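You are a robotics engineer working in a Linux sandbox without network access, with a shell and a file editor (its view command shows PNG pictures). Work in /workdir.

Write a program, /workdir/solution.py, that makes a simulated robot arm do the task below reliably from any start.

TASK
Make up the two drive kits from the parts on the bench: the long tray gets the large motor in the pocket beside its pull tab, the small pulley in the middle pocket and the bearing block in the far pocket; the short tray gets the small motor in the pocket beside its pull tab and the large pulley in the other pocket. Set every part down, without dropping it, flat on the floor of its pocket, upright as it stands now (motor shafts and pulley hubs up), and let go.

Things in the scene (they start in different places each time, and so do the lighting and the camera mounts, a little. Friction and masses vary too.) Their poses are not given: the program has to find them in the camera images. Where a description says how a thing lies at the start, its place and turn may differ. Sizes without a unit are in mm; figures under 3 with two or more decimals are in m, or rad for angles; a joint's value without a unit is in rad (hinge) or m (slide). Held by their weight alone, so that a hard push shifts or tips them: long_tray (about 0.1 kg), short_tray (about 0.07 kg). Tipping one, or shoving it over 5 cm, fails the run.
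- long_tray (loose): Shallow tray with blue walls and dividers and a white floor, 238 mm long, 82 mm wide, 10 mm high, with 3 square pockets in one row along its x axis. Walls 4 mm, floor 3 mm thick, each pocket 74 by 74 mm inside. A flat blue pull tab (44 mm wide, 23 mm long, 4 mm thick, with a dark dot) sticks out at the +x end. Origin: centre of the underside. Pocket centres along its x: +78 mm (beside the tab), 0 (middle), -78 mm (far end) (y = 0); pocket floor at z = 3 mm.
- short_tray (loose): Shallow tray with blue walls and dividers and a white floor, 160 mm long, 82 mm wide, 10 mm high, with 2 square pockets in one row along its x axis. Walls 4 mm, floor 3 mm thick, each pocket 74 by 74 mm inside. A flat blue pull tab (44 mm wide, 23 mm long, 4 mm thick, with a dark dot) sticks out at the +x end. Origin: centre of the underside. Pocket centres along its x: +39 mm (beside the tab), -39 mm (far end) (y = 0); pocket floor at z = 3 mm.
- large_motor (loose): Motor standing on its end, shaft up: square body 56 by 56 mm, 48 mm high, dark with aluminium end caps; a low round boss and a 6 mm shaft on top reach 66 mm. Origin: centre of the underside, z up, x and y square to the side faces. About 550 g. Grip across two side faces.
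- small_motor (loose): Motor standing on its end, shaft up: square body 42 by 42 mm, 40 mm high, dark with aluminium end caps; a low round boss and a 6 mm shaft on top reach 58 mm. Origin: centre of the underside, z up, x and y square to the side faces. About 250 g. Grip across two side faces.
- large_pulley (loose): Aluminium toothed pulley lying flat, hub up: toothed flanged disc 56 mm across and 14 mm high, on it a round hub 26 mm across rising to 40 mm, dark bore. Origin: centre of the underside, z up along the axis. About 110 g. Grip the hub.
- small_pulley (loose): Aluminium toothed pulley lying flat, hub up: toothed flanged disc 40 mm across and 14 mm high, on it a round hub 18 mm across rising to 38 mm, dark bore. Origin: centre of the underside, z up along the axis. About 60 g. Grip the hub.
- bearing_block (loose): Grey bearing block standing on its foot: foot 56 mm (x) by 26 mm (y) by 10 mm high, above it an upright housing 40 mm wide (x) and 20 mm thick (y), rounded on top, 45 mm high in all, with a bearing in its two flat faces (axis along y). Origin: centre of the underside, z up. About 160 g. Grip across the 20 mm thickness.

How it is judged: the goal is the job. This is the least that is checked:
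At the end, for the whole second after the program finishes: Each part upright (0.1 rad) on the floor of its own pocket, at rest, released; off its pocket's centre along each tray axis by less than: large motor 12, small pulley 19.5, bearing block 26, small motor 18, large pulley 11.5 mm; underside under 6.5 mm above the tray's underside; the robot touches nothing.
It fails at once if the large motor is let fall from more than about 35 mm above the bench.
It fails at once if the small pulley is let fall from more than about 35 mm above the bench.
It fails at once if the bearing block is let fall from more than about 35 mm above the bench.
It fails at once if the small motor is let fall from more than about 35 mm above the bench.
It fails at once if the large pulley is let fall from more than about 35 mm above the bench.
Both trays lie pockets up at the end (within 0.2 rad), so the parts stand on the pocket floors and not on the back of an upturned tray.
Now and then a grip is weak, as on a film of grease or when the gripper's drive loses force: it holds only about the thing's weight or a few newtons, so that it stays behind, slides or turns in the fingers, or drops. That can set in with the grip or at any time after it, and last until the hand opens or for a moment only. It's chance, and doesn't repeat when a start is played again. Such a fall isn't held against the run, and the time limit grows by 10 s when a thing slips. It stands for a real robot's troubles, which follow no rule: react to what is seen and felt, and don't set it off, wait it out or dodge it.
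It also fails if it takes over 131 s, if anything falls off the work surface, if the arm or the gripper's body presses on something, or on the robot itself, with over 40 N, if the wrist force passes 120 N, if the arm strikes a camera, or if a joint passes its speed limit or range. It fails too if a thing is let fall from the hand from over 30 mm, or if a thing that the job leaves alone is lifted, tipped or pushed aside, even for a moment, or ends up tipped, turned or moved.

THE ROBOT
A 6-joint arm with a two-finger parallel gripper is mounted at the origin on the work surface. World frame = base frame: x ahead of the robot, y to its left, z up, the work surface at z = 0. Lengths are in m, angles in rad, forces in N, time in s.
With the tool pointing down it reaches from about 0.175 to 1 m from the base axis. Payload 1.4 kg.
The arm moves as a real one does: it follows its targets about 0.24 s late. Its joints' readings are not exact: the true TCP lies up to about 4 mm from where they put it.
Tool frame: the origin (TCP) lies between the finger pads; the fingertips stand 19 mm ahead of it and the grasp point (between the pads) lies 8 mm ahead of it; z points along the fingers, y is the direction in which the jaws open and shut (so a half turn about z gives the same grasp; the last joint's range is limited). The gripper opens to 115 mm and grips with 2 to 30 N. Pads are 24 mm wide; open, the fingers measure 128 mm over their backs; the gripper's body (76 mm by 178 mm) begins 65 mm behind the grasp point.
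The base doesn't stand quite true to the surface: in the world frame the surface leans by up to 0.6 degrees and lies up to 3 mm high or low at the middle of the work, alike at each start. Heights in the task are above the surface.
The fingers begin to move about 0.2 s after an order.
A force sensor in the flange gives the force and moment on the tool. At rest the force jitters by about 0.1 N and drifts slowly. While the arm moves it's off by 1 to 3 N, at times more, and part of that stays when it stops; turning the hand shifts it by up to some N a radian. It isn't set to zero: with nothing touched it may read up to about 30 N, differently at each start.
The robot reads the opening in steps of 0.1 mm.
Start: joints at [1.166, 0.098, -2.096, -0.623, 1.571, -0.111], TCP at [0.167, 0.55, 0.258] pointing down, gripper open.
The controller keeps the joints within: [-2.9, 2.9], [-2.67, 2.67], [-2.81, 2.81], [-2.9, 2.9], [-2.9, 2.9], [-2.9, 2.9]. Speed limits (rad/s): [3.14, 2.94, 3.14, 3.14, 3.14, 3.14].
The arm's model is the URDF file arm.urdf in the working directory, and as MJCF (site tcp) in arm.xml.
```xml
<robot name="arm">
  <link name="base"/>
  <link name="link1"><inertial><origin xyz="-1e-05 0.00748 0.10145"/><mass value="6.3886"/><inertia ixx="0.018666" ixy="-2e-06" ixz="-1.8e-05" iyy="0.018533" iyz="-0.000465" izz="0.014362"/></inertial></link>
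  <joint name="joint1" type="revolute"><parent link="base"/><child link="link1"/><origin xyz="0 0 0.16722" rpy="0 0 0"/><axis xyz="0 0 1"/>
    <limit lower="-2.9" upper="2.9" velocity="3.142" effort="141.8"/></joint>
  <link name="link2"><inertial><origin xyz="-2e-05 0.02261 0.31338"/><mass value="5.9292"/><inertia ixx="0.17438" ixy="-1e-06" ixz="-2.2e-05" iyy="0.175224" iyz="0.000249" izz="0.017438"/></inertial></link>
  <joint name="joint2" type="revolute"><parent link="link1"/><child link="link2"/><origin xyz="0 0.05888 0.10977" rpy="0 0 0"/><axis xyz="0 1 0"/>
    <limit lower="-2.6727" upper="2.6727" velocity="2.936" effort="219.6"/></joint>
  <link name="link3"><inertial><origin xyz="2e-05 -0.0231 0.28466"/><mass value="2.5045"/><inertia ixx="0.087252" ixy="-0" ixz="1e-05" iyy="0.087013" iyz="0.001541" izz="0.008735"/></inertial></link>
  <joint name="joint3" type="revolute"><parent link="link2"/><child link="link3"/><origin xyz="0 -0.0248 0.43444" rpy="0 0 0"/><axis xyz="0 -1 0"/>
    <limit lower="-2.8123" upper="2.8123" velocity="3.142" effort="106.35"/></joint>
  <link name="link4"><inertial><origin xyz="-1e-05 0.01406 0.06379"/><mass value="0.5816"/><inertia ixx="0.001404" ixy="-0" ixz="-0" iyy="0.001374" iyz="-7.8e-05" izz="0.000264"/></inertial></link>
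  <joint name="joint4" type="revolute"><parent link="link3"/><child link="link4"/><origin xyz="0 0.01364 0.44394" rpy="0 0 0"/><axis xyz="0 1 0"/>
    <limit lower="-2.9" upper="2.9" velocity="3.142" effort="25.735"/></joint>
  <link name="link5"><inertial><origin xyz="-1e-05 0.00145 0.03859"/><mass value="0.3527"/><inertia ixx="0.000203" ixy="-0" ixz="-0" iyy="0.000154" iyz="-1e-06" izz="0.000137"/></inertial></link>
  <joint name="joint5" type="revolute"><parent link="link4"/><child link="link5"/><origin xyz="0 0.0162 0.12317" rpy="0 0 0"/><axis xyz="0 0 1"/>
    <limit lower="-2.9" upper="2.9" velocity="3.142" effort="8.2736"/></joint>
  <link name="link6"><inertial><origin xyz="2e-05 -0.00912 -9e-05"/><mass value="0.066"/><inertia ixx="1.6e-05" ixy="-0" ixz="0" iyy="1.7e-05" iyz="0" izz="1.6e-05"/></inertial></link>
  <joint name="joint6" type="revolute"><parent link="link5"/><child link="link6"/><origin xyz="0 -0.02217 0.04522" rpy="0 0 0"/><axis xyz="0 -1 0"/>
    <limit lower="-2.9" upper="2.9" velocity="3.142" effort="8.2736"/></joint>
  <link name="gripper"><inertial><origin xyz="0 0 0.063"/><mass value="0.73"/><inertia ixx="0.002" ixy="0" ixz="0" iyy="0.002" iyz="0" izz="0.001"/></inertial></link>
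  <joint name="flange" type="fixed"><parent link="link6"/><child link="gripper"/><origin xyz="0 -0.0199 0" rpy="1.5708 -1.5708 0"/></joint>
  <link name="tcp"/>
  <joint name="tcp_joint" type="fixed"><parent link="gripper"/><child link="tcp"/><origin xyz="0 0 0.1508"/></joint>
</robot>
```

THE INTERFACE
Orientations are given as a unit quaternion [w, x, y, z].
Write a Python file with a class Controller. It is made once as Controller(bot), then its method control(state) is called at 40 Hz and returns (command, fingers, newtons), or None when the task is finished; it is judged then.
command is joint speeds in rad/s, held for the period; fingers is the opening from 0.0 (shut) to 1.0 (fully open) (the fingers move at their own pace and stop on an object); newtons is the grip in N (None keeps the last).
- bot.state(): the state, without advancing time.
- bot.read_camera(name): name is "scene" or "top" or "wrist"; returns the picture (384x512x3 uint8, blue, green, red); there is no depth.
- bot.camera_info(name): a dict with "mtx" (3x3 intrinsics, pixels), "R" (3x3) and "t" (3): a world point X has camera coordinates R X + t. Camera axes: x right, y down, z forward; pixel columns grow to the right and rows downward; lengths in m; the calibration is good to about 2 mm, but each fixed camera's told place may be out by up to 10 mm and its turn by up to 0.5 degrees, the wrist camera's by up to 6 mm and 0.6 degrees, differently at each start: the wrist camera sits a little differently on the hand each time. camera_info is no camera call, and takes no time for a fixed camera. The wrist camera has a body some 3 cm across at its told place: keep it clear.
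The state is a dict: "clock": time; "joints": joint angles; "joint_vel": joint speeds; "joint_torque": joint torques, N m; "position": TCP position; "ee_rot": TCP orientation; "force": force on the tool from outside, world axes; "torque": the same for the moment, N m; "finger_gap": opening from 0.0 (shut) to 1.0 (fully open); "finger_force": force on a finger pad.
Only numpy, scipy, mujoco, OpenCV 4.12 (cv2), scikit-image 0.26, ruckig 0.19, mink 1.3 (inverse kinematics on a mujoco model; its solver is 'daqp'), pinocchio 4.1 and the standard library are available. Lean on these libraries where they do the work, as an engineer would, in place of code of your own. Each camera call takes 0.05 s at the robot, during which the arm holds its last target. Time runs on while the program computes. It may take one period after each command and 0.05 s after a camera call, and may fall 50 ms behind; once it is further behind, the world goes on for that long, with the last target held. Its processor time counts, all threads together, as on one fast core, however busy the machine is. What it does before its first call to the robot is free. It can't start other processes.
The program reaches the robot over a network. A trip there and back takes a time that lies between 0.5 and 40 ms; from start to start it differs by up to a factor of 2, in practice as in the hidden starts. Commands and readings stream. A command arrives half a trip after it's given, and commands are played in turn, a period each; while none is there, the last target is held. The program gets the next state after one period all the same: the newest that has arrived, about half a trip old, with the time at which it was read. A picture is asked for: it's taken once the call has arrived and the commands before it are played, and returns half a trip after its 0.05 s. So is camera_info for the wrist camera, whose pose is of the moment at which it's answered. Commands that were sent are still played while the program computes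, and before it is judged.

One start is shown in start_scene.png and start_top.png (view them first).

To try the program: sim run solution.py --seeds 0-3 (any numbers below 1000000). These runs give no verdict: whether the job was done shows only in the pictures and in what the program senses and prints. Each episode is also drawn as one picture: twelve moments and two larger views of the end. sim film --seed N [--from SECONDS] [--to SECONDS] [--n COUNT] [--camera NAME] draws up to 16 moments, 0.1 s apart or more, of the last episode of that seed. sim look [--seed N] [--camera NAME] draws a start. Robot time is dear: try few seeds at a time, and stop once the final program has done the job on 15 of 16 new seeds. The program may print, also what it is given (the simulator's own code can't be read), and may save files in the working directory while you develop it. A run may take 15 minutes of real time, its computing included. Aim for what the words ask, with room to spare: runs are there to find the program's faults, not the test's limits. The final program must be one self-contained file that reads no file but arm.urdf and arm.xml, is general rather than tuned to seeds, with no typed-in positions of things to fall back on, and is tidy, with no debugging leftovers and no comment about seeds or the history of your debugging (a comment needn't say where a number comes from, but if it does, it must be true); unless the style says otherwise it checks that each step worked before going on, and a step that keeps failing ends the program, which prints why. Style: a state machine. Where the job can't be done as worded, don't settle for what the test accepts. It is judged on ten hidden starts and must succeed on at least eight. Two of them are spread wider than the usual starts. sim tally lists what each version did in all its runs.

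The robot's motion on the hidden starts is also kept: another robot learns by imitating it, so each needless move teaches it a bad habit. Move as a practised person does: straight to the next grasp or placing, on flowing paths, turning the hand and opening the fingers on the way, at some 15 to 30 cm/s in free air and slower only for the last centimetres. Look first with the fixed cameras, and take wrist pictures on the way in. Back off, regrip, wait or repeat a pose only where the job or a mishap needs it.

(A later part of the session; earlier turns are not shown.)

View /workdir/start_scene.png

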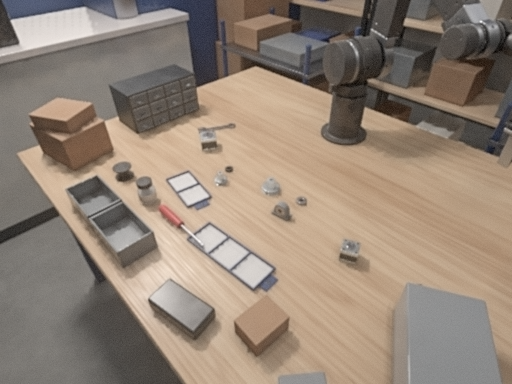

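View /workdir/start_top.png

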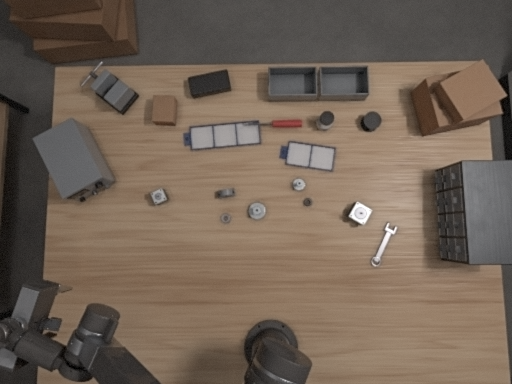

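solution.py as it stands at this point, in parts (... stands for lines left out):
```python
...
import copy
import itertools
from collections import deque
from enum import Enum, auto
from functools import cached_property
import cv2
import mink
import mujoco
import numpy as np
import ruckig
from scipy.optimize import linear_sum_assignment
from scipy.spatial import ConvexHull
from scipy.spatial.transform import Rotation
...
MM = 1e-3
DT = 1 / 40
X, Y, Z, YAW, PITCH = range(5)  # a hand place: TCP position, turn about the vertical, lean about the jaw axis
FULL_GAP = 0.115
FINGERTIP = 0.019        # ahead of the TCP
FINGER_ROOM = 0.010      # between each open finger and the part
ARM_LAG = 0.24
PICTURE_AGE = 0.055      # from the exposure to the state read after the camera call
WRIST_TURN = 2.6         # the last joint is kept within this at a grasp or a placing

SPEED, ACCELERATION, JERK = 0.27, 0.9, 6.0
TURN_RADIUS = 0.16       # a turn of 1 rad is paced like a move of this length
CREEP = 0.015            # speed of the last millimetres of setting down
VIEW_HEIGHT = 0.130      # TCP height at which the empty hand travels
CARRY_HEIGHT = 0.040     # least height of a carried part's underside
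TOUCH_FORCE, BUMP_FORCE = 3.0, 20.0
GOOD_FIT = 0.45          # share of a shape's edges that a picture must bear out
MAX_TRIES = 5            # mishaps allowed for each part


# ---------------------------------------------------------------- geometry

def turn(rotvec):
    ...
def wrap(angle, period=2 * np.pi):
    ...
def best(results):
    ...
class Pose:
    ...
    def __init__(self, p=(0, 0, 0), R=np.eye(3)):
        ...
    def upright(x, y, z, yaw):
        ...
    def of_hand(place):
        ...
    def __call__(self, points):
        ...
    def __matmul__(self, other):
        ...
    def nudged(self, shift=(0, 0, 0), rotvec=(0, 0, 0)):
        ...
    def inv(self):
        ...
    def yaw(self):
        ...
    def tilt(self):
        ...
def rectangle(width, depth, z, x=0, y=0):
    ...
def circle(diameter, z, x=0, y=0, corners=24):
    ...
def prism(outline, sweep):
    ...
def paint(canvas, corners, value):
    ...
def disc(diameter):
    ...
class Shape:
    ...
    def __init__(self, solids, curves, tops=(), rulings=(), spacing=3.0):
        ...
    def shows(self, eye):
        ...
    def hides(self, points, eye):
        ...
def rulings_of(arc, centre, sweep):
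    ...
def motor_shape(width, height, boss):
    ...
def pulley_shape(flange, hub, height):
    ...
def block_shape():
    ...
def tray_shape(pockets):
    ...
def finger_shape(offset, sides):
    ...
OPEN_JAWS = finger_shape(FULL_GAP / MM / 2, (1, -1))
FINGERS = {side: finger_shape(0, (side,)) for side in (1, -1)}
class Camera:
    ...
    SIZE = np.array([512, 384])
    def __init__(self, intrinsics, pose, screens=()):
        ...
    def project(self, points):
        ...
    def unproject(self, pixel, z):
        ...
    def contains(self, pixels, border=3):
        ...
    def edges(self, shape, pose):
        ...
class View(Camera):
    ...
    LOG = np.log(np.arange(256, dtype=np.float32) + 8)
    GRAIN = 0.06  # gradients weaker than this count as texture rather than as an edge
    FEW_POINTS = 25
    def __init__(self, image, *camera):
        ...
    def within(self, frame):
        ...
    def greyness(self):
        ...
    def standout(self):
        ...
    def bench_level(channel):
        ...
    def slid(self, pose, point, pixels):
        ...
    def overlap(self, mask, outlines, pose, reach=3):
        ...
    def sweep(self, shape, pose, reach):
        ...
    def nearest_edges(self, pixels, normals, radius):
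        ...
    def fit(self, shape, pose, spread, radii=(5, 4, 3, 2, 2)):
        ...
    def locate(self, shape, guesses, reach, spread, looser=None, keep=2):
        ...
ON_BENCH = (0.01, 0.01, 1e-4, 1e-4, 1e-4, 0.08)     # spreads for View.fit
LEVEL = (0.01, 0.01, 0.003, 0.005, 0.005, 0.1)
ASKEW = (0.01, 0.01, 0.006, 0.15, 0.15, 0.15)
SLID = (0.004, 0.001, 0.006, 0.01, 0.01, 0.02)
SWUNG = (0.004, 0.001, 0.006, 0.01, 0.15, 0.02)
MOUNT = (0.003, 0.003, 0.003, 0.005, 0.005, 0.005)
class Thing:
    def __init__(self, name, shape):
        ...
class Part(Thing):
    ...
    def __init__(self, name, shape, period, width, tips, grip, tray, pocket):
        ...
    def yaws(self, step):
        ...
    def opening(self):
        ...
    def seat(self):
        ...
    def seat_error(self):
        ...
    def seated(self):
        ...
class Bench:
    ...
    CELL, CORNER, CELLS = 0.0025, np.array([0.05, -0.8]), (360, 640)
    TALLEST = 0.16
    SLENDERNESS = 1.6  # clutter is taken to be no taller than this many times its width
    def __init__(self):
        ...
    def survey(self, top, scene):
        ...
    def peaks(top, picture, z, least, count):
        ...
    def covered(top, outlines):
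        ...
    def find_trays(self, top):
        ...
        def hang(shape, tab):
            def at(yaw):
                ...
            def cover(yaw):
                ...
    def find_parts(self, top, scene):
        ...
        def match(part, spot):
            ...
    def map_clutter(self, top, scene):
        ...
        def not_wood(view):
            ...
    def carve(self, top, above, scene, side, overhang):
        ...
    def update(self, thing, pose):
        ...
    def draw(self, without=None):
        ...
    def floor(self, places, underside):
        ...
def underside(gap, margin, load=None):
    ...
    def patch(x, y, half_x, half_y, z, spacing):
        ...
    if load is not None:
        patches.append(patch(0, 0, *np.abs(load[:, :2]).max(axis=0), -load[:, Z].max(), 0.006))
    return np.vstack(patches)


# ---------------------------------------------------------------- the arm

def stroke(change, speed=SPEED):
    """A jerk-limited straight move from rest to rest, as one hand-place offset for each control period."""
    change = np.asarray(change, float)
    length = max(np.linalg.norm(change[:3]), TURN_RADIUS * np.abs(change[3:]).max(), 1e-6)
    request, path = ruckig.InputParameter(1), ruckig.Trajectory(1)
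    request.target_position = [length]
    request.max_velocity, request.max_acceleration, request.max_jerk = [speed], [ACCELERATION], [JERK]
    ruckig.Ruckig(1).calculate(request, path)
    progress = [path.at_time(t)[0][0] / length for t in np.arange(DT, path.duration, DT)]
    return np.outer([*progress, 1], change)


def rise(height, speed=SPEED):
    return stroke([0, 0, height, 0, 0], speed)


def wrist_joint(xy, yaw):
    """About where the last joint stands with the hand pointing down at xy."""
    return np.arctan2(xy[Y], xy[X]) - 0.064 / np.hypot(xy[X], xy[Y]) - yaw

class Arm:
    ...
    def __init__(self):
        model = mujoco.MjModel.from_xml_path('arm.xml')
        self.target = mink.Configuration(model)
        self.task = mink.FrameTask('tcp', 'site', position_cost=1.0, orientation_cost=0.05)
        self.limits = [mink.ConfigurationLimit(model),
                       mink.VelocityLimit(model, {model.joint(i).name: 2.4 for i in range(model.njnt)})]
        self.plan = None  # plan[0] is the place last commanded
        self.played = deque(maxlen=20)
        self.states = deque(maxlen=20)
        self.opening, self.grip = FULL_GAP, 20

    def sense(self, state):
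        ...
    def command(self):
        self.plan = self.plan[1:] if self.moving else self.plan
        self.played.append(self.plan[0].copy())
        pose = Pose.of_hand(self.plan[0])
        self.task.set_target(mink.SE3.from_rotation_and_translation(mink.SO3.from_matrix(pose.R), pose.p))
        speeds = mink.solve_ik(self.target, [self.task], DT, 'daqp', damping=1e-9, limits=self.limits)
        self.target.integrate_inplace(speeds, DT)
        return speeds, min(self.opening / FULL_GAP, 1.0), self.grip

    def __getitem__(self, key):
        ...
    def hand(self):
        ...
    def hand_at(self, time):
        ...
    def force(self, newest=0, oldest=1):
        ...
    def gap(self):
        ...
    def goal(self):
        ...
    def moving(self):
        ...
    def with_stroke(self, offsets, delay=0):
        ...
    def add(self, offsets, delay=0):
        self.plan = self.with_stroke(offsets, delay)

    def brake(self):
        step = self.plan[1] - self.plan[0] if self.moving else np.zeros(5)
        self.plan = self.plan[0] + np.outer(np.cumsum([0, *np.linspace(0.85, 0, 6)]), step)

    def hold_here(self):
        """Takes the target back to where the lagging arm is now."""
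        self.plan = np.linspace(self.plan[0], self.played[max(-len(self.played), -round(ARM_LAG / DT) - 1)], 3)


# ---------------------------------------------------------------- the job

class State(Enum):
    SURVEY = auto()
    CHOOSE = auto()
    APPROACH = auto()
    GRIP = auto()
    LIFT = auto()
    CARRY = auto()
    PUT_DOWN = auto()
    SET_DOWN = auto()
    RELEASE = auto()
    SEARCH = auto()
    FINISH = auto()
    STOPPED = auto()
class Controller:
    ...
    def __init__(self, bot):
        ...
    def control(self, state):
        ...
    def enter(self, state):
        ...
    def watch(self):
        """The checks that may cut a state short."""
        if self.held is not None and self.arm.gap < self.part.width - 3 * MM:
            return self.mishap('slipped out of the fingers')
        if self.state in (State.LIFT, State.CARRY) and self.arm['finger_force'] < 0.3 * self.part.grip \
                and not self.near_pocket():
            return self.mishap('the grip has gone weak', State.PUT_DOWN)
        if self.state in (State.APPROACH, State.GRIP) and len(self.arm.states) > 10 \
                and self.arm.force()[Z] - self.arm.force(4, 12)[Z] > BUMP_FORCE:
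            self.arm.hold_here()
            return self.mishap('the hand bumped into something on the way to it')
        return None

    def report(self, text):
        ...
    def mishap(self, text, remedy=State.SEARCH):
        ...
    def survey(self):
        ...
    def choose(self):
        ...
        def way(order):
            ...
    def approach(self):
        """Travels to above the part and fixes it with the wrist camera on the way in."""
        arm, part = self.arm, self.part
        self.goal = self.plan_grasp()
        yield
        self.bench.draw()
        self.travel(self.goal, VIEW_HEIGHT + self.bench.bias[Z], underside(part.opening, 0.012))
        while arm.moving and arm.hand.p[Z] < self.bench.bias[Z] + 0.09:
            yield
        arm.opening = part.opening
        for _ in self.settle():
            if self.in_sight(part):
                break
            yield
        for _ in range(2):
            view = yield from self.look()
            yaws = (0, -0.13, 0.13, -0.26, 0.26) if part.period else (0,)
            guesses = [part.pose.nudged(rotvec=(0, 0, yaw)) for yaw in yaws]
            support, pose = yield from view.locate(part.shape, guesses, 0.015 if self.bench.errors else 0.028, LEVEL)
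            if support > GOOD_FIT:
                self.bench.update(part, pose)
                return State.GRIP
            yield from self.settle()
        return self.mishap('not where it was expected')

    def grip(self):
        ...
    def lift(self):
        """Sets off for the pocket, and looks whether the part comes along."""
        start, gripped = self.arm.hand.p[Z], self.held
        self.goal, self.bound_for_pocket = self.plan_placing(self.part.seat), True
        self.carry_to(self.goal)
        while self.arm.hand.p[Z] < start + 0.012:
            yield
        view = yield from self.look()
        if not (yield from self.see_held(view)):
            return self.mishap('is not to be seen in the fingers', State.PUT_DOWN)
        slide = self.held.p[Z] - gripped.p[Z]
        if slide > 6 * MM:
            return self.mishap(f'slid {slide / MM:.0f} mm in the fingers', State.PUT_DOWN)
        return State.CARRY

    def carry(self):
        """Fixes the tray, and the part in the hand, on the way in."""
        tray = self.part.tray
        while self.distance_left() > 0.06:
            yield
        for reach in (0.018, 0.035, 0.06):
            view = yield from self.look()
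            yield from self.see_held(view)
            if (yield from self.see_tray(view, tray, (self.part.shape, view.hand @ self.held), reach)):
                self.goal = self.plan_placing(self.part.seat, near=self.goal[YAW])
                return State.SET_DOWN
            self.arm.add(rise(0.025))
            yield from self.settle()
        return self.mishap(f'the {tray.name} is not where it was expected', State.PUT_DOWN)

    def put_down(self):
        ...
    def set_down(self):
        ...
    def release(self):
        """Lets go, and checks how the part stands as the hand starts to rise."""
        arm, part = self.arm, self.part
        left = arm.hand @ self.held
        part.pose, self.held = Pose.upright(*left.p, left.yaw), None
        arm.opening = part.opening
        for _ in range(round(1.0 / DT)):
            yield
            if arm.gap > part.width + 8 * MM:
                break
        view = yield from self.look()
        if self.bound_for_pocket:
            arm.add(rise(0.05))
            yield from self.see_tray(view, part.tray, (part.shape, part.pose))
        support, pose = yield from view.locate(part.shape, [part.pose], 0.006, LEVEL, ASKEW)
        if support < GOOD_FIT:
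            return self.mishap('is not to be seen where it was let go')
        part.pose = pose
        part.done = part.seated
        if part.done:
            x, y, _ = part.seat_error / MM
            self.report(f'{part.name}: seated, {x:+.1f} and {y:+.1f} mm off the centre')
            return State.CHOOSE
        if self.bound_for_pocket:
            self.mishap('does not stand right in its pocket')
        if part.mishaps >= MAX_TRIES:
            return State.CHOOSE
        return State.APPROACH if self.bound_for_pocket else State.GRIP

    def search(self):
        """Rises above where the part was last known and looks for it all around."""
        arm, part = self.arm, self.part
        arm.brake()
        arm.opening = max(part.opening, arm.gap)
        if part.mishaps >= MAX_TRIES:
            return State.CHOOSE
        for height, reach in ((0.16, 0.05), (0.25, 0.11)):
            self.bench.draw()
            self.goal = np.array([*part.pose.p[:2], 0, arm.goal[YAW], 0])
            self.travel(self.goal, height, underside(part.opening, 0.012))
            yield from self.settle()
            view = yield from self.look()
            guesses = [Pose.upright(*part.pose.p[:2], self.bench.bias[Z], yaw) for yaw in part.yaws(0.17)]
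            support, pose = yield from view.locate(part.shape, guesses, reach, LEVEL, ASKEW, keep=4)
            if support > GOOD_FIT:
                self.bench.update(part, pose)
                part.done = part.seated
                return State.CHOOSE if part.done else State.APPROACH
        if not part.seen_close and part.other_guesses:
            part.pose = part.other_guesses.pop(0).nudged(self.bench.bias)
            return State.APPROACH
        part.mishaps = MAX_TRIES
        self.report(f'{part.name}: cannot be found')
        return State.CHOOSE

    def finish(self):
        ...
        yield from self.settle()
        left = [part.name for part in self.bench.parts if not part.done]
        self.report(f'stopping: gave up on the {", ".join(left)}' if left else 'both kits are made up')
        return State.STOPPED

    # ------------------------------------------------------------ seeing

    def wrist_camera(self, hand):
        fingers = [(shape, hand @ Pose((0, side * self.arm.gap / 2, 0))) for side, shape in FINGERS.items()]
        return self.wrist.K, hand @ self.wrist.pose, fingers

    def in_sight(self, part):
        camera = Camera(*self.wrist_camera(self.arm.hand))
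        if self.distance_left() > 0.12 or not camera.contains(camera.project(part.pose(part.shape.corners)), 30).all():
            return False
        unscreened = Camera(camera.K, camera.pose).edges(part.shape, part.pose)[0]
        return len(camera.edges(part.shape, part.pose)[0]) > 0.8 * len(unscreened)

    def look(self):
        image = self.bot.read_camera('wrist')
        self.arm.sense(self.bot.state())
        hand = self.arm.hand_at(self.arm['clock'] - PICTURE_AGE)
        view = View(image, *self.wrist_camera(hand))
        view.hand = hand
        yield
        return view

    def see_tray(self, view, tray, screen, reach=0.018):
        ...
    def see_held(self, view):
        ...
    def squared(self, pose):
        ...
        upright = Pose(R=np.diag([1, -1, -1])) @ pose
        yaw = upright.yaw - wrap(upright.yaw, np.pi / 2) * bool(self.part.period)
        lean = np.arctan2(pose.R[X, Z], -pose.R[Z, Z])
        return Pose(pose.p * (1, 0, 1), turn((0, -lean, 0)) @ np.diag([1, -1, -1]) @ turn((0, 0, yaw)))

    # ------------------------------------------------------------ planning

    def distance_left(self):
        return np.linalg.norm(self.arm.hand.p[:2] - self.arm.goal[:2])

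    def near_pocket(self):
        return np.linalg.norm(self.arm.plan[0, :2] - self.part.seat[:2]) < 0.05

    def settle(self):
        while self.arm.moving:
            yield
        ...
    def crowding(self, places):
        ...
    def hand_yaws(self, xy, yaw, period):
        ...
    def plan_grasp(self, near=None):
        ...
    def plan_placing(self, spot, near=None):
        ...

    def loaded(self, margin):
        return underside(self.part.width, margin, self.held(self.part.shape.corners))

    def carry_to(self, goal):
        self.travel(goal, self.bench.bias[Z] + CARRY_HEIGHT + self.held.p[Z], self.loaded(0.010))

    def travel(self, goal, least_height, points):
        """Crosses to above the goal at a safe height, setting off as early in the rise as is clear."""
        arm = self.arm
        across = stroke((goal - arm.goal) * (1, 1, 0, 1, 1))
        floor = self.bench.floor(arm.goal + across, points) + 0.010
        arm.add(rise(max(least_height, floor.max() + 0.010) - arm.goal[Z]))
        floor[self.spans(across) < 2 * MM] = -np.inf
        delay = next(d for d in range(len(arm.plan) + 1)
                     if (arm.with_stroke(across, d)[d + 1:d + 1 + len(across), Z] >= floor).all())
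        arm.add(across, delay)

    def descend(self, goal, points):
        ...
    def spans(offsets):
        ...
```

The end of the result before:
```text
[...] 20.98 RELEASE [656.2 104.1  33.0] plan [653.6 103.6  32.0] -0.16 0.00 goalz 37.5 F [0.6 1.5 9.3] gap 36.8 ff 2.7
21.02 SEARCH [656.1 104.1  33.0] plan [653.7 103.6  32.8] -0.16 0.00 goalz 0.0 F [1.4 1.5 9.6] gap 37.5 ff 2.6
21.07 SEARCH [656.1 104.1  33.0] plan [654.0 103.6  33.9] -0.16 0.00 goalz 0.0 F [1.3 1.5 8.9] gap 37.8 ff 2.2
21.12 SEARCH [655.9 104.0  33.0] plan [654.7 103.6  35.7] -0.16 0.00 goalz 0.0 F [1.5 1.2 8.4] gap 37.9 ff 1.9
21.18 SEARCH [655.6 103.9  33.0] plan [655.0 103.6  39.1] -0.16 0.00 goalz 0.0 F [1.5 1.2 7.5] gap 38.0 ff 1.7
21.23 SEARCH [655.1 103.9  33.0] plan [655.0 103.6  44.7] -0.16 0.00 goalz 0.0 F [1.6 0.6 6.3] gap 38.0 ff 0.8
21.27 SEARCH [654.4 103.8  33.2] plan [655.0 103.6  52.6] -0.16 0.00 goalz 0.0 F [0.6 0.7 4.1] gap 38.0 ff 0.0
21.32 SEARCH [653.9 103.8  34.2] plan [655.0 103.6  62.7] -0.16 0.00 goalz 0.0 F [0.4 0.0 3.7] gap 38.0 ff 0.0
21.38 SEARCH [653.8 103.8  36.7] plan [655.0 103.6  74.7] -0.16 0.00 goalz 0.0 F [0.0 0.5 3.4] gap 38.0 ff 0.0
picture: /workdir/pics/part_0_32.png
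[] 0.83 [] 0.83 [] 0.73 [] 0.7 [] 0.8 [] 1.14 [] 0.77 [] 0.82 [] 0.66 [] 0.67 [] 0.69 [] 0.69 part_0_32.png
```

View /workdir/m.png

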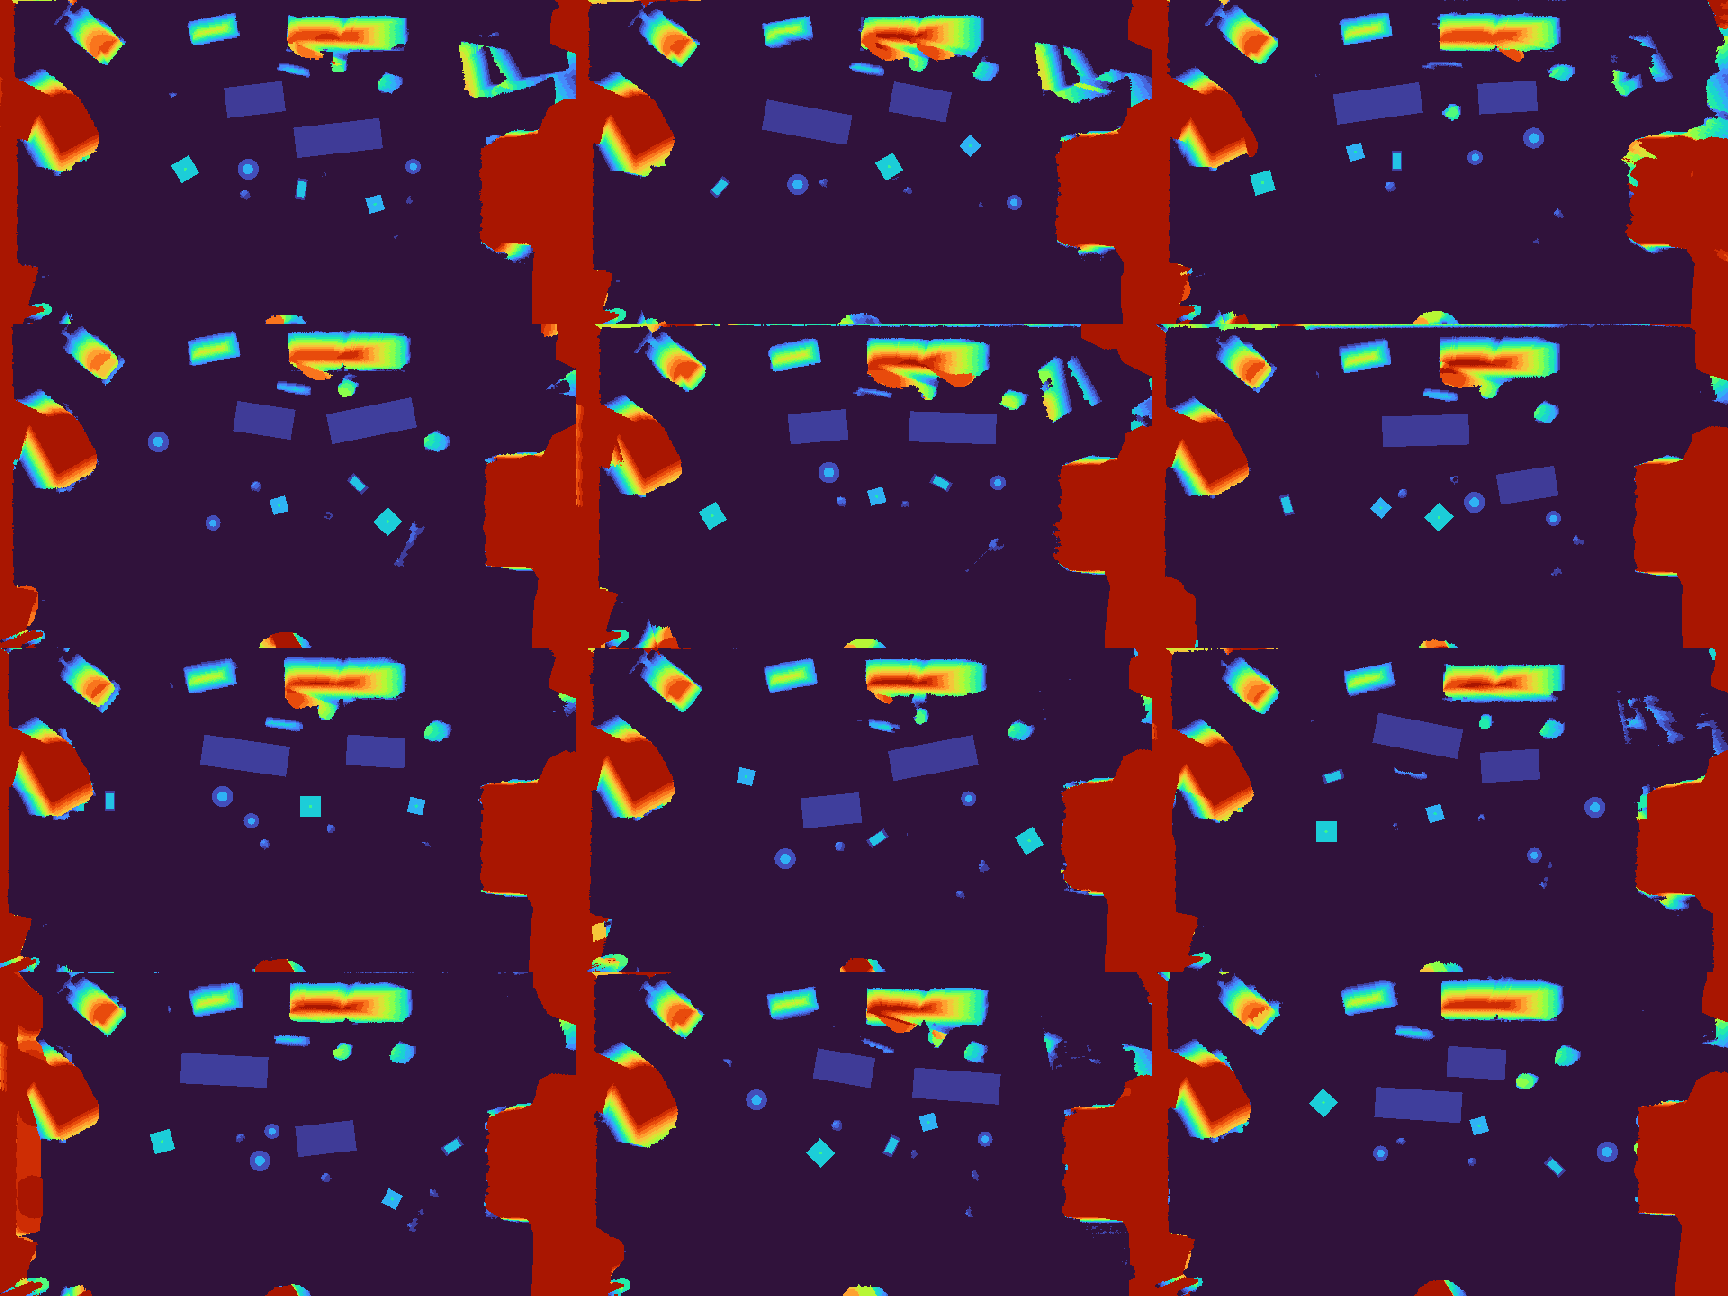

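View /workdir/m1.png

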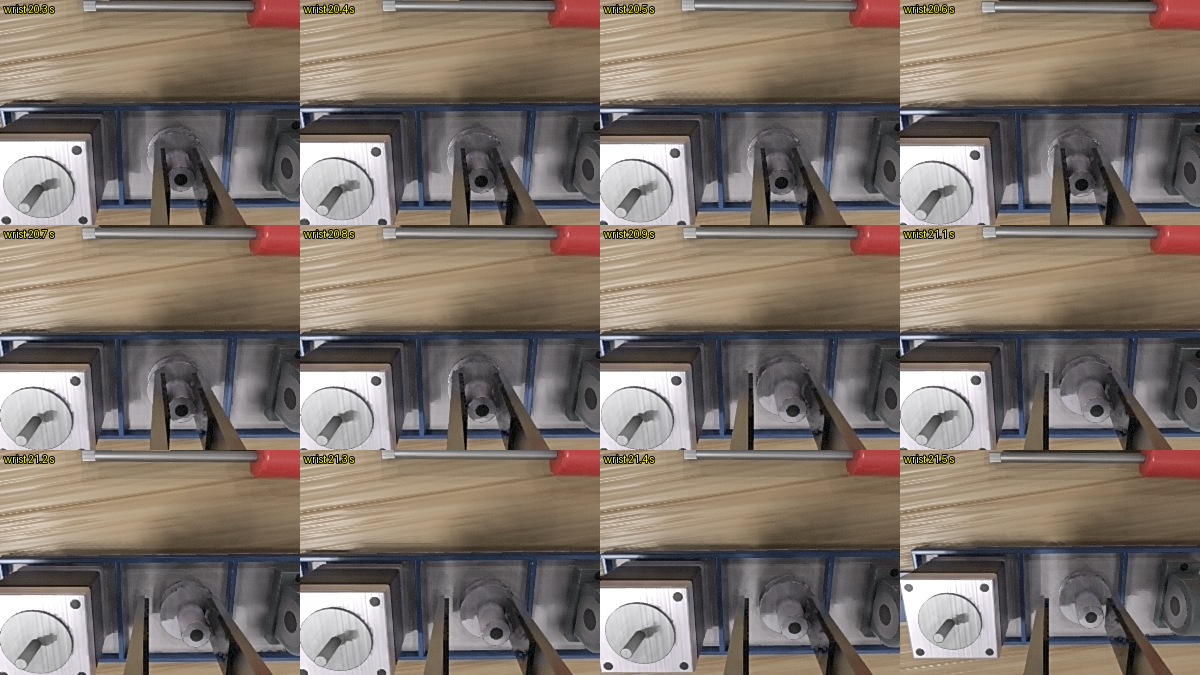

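```bash
cd /workdir; python3 - <<'EOF'
s=open('solution.py').read()
def rep(a,b):
    global s
    assert s.count(a)==1,(s.count(a),a); s=s.replace(a,b)
def between(a,b,new):
    global s
    i=s.index(a);j=s.index(b,i) if b else len(s); s=s[:i]+new+s[j:]
rep("SPEED, ACCELERATION, JERK = 0.27, 0.9, 6.0","SPEED, CLIMB, ACCELERATION, JERK = 0.25, 0.17, 0.65, 6.0")
rep("CARRY_HEIGHT = 0.040 ","CARRY_HEIGHT = 0.050 ")
rep("TOUCH_FORCE,","GLIDE_LEAD, GLIDE_TIME = 0.6, 1.0  # the glide down starts this long before a crossing ends, and lasts this long\nTOUCH_FORCE,")
rep("def stroke(change, speed=SPEED):","def stroke(change, speed=SPEED, least_time=None):")
rep("    request.target_position = [length]\n","    request.target_position, request.minimum_duration = [length], least_time\n")
rep('''def rise(height, speed=SPEED):
    return stroke([0, 0, height, 0, 0], speed)
''','''def rise(height, speed=CLIMB, least_time=None):
    return stroke([0, 0, height, 0, 0], speed, least_time)


def sideways(offsets):
    """How far hand-place offsets move a finger sideways."""
    return np.hypot(offsets[..., X], offsets[..., Y]) + 0.05 * np.abs(offsets[..., YAW:]).sum(axis=-1)
''')
between("    def hold_here","\n\n# ------",'''    def hold_here(self):
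        """Takes the target back to the height at which the lagging arm is now, which eases any contact."""
        here = self.plan[0].copy()
        here[Z] = self['position'][Z]
        self.plan = np.linspace(self.plan[0], here, 3)
''')
rep("        self.played = deque(maxlen=20)\n","")
rep("        self.played.append(self.plan[0].copy())\n","")
rep('''        self.travel(self.goal, VIEW_HEIGHT + self.bench.bias[Z], underside(part.opening, 0.012))
        while arm.moving and arm.hand.p[Z] < self.bench.bias[Z] + 0.09:
            yield
        arm.opening = part.opening
        for _ in self.settle():
            if self.in_sight(part):
                break
            yield
''','''        self.travel(self.goal, self.bench.bias[Z] + VIEW_HEIGHT, underside(max(part.opening, arm.gap), 0.012))
        while arm.moving and arm.hand.p[Z] < self.bench.bias[Z] + 0.085:
            yield
        arm.opening = part.opening
        yield from self.arrive()
''')
rep('''        while self.distance_left() > 0.06:
            yield
''','''        yield from self.arrive()
''')
rep('''            view = yield from self.look()
            yield from self.see_held(view)
''','''            view = yield from self.look()
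            before = self.held.p[Z]
            if (yield from self.see_held(view)) and self.held.p[Z] > before + 3 * MM:
                self.arm.add(rise(self.held.p[Z] - before))
''')
rep("            arm.add(rise(0.05))\n","            arm.add(rise(self.bench.bias[Z] + VIEW_HEIGHT - arm.goal[Z]))\n")
rep("self.travel(self.goal, height, underside(part.opening, 0.012))","self.travel(self.goal, height, underside(arm.opening, 0.012), glide=False)")
between("    def in_sight","    def look","")
between("    def distance_left","    def near_pocket",'''    def arrive(self):
        """Waits until the hand is nearly above its goal, and so slow enough for a sharp picture."""
        for _ in self.settle():
            hand, goal = self.arm.hand, self.arm.goal
            away = np.linalg.norm(hand.p[:2] - goal[:2]) + 0.08 * abs(wrap(hand.yaw - goal[YAW]))
            if away < 0.018 and hand.p[Z] > goal[Z] - 5 * MM:
                return
            yield

''')
between("    def travel(",None,'''    def travel(self, goal, least_height, points, glide=True):
        """Arcs up, across and down to just above the goal, the strokes overlapping as far as is clear."""
        arm = self.arm
        across = stroke((goal - arm.goal) * (1, 1, 0, 1, 1))
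        floor = self.bench.floor(arm.goal + across, points) + 0.010
        gate, cruise = floor[-1] + 2 * MM, max(least_height, floor.max() + 0.010)
        arm.add(rise(cruise - arm.goal[Z]))
        floor[sideways(across) < 2 * MM] = -np.inf
        delay = next(d for d in range(len(arm.plan) + 1)
                     if (arm.with_stroke(across, d)[d + 1:d + 1 + len(across), Z] >= floor).all())
        arm.add(across, delay)
        if cruise > max(least_height, gate) + 0.02:
            self.sink(rise(max(least_height, gate) - cruise, 0.13), points)
        if glide:
            self.sink(rise(gate - arm.goal[Z], least_time=GLIDE_TIME), points,
                      delay + max(len(across) - round(GLIDE_LEAD / DT), 0))

    def descend(self, goal, points):
        """Steers to the goal and comes down on it."""
        self.arm.add(stroke((goal - self.arm.goal) * (1, 1, 0, 1, 1)))
        self.sink(rise(goal[Z] - self.arm.goal[Z]), points)

    def sink(self, down, points, earliest=0):
        """Adds a stroke downwards, as early as is clear until the hand is right above the end of its plan."""
        arm = self.arm
        floor = np.minimum(self.bench.floor(arm.plan, points) + 0.008, arm.plan[:, Z])
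        floor[sideways(arm.plan - arm.goal) < 2 * MM] = -np.inf
        delay = next(d for d in itertools.count(earliest) if (arm.with_stroke(down, d)[:len(floor), Z] >= floor).all())
        arm.add(down, delay)
''')
rep("self.arm['finger_force'] < 0.3 * self.part.grip","self.arm['finger_force'] < 0.5 * self.part.grip")
rep('''    def wrist_camera(self, hand):
        fingers = [(shape, hand @ Pose((0, side * self.arm.gap / 2, 0))) for side, shape in FINGERS.items()]
        return self.wrist.K, hand @ self.wrist.pose, fingers

''','')
rep('''        view = View(image, *self.wrist_camera(hand))
''','''        fingers = [(shape, hand @ Pose((0, side * gap / 2, 0))) for side, shape in FINGERS.items()]
        view = View(image, self.wrist.K, hand @ self.wrist.pose, fingers)
''')
rep("        image = self.bot.read_camera('wrist')\n","        gap, image = self.arm.gap, self.bot.read_camera('wrist')\n")
rep("view.locate(part.shape, [part.pose], 0.006, LEVEL, ASKEW)","view.locate(part.shape, [part.pose], 0.010, LEVEL, ASKEW)")
open('solution.py','w').write(s)
EOF
python3 - <<'EOF'
import sys;sys.path.insert(0,'/workdir')
import os;os.chdir('/workdir')
from solution import *
import pickle,glob
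D=pickle.load(open(glob.glob('data/run_16099423*')[0],'rb'));M=Pose(*D['mount'])
for z in (.08,.09,.1,.11,.12):
    print(z,[Camera(D['info']['wrist']['mtx'],Pose(*D['pics'][i]['hand'])@M).unproject(p,z).round(3) for i,p in((3,(345,53)),(4,(246,239)))])
print(np.diff(rise(-.03,least_time=1.)[:,2])*40, len(rise(0,least_time=1.)))
EOF
sim run dev/dbg.py --seeds 32,34,7,28 2>&1 | grep -v drawn
```

```text
0.08 [array([0.542, 0.507, 0.08 ]), array([0.527, 0.516, 0.08 ])]
0.09 [array([0.541, 0.509, 0.09 ]), array([0.532, 0.516, 0.09 ])]
0.1 [array([0.541, 0.511, 0.1  ]), array([0.536, 0.516, 0.1  ])]
0.11 [array([0.54 , 0.514, 0.11 ]), array([0.54 , 0.515, 0.11 ])]
0.12 [array([0.54 , 0.516, 0.12 ]), array([0.545, 0.515, 0.12 ])]
[-0.004375   -0.011875   -0.02213445 -0.03019354 -0.03450315 -0.03544763
 -0.03544971 -0.03544971 -0.03544971 -0.03544971 -0.03544971 -0.03544971
 -0.03544971 -0.03544971 -0.03544971 -0.03544971 -0.03544971 -0.03544971
 -0.03544971 -0.03544971 -0.03544971 -0.03544971 -0.03544971 -0.03544971
 -0.03544971 -0.03544971 -0.03544971 -0.03544971 -0.03544971 -0.03544971
 -0.03544971 -0.03544971 -0.03544763 -0.03450315 -0.03019354 -0.02213445
 -0.011875   -0.004375   -0.000625  ] 40
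seed 32: ran (35.23 s, 0.78 s of it while the program computed)
  peaks (forces smoothed over 0.04 s; joint_speed as a share of its limit): {'wrist_N': 10.81, 'joint_speed': 0.2}
  printed:
    tag 16330468_31415
      9.2 s  bearing block: seated, -1.0 and -4.0 mm off the centre
     15.3 s  large motor: seated, +0.0 and -3.7 mm off the centre
     20.7 s  small pulley: seated, +0.3 and -4.2 mm off the centre
     27.1 s  large pulley: seated, -2.8 and -2.6 mm off the centre
     32.8 s  small motor: seated, -0.3 and -2.9 mm off the centre
     33.9 s  both kits are made up
seed 34: ran (34.33 s, 0.69 s of it while the program computed)
  peaks (forces smoothed over 0.04 s; joint_speed as a share of its limit): {'wrist_N': 10.16, 'joint_speed': 0.43}
  printed:
    tag 16330883_31418
      7.6 s  large motor: seated, +0.7 and -2.1 mm off the centre
     13.6 s  bearing block: seated, +1.1 and -2.5 mm off the centre
     19.5 s  small motor: seated, -3.1 and -0.4 mm off the centre
     25.3 s  large pulley: seated, -2.2 and -2.2 mm off the centre
     32.0 s  small pulley: seated, -0.1 and -3.0 mm off the centre
     33.0 s  both kits are made up
seed 7: ran (32.44 s, 0.55 s of it while the program computed)
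  peaks (forces smoothed over 0.04 s; joint_speed as a share of its limit): {'wrist_N': 10.69, 'joint_speed': 0.49}
  printed:
    tag 16331072_31420
      7.3 s  large motor: seated, +0.4 and -2.9 mm off the centre
     14.0 s  large pulley: seated, -0.9 and -1.9 mm off the centre
     19.7 s  small motor: seated, -1.1 and -1.7 mm off the centre
     25.3 s  bearing block: seated, -0.4 and -2.8 mm off the centre
     30.1 s  small pulley: seated, -2.0 and -2.4 mm off the centre
     31.1 s  both kits are made up
seed 28: ran (36.23 s, 0.46 s of it while the program computed)
  peaks (forces smoothed over 0.04 s; joint_speed as a share of its limit): {'wrist_N': 42.78, 'joint_speed': 0.52}
  printed:
    tag 16330921_31419
      2.6 s  small motor: the hand bumped into something on the way to it
      9.8 s  small motor: seated, +0.0 and -2.8 mm off the centre
     15.9 s  large motor: seated, -1.1 and -4.2 mm off the centre
     20.8 s  small pulley: seated, -2.0 and -4.1 mm off the centre
     27.3 s  large pulley: seated, -1.5 and -2.7 mm off the centre
     33.8 s  bearing block: seated, -1.8 and -3.1 mm off the centre
     34.9 s  both kits are made up
4 run
```

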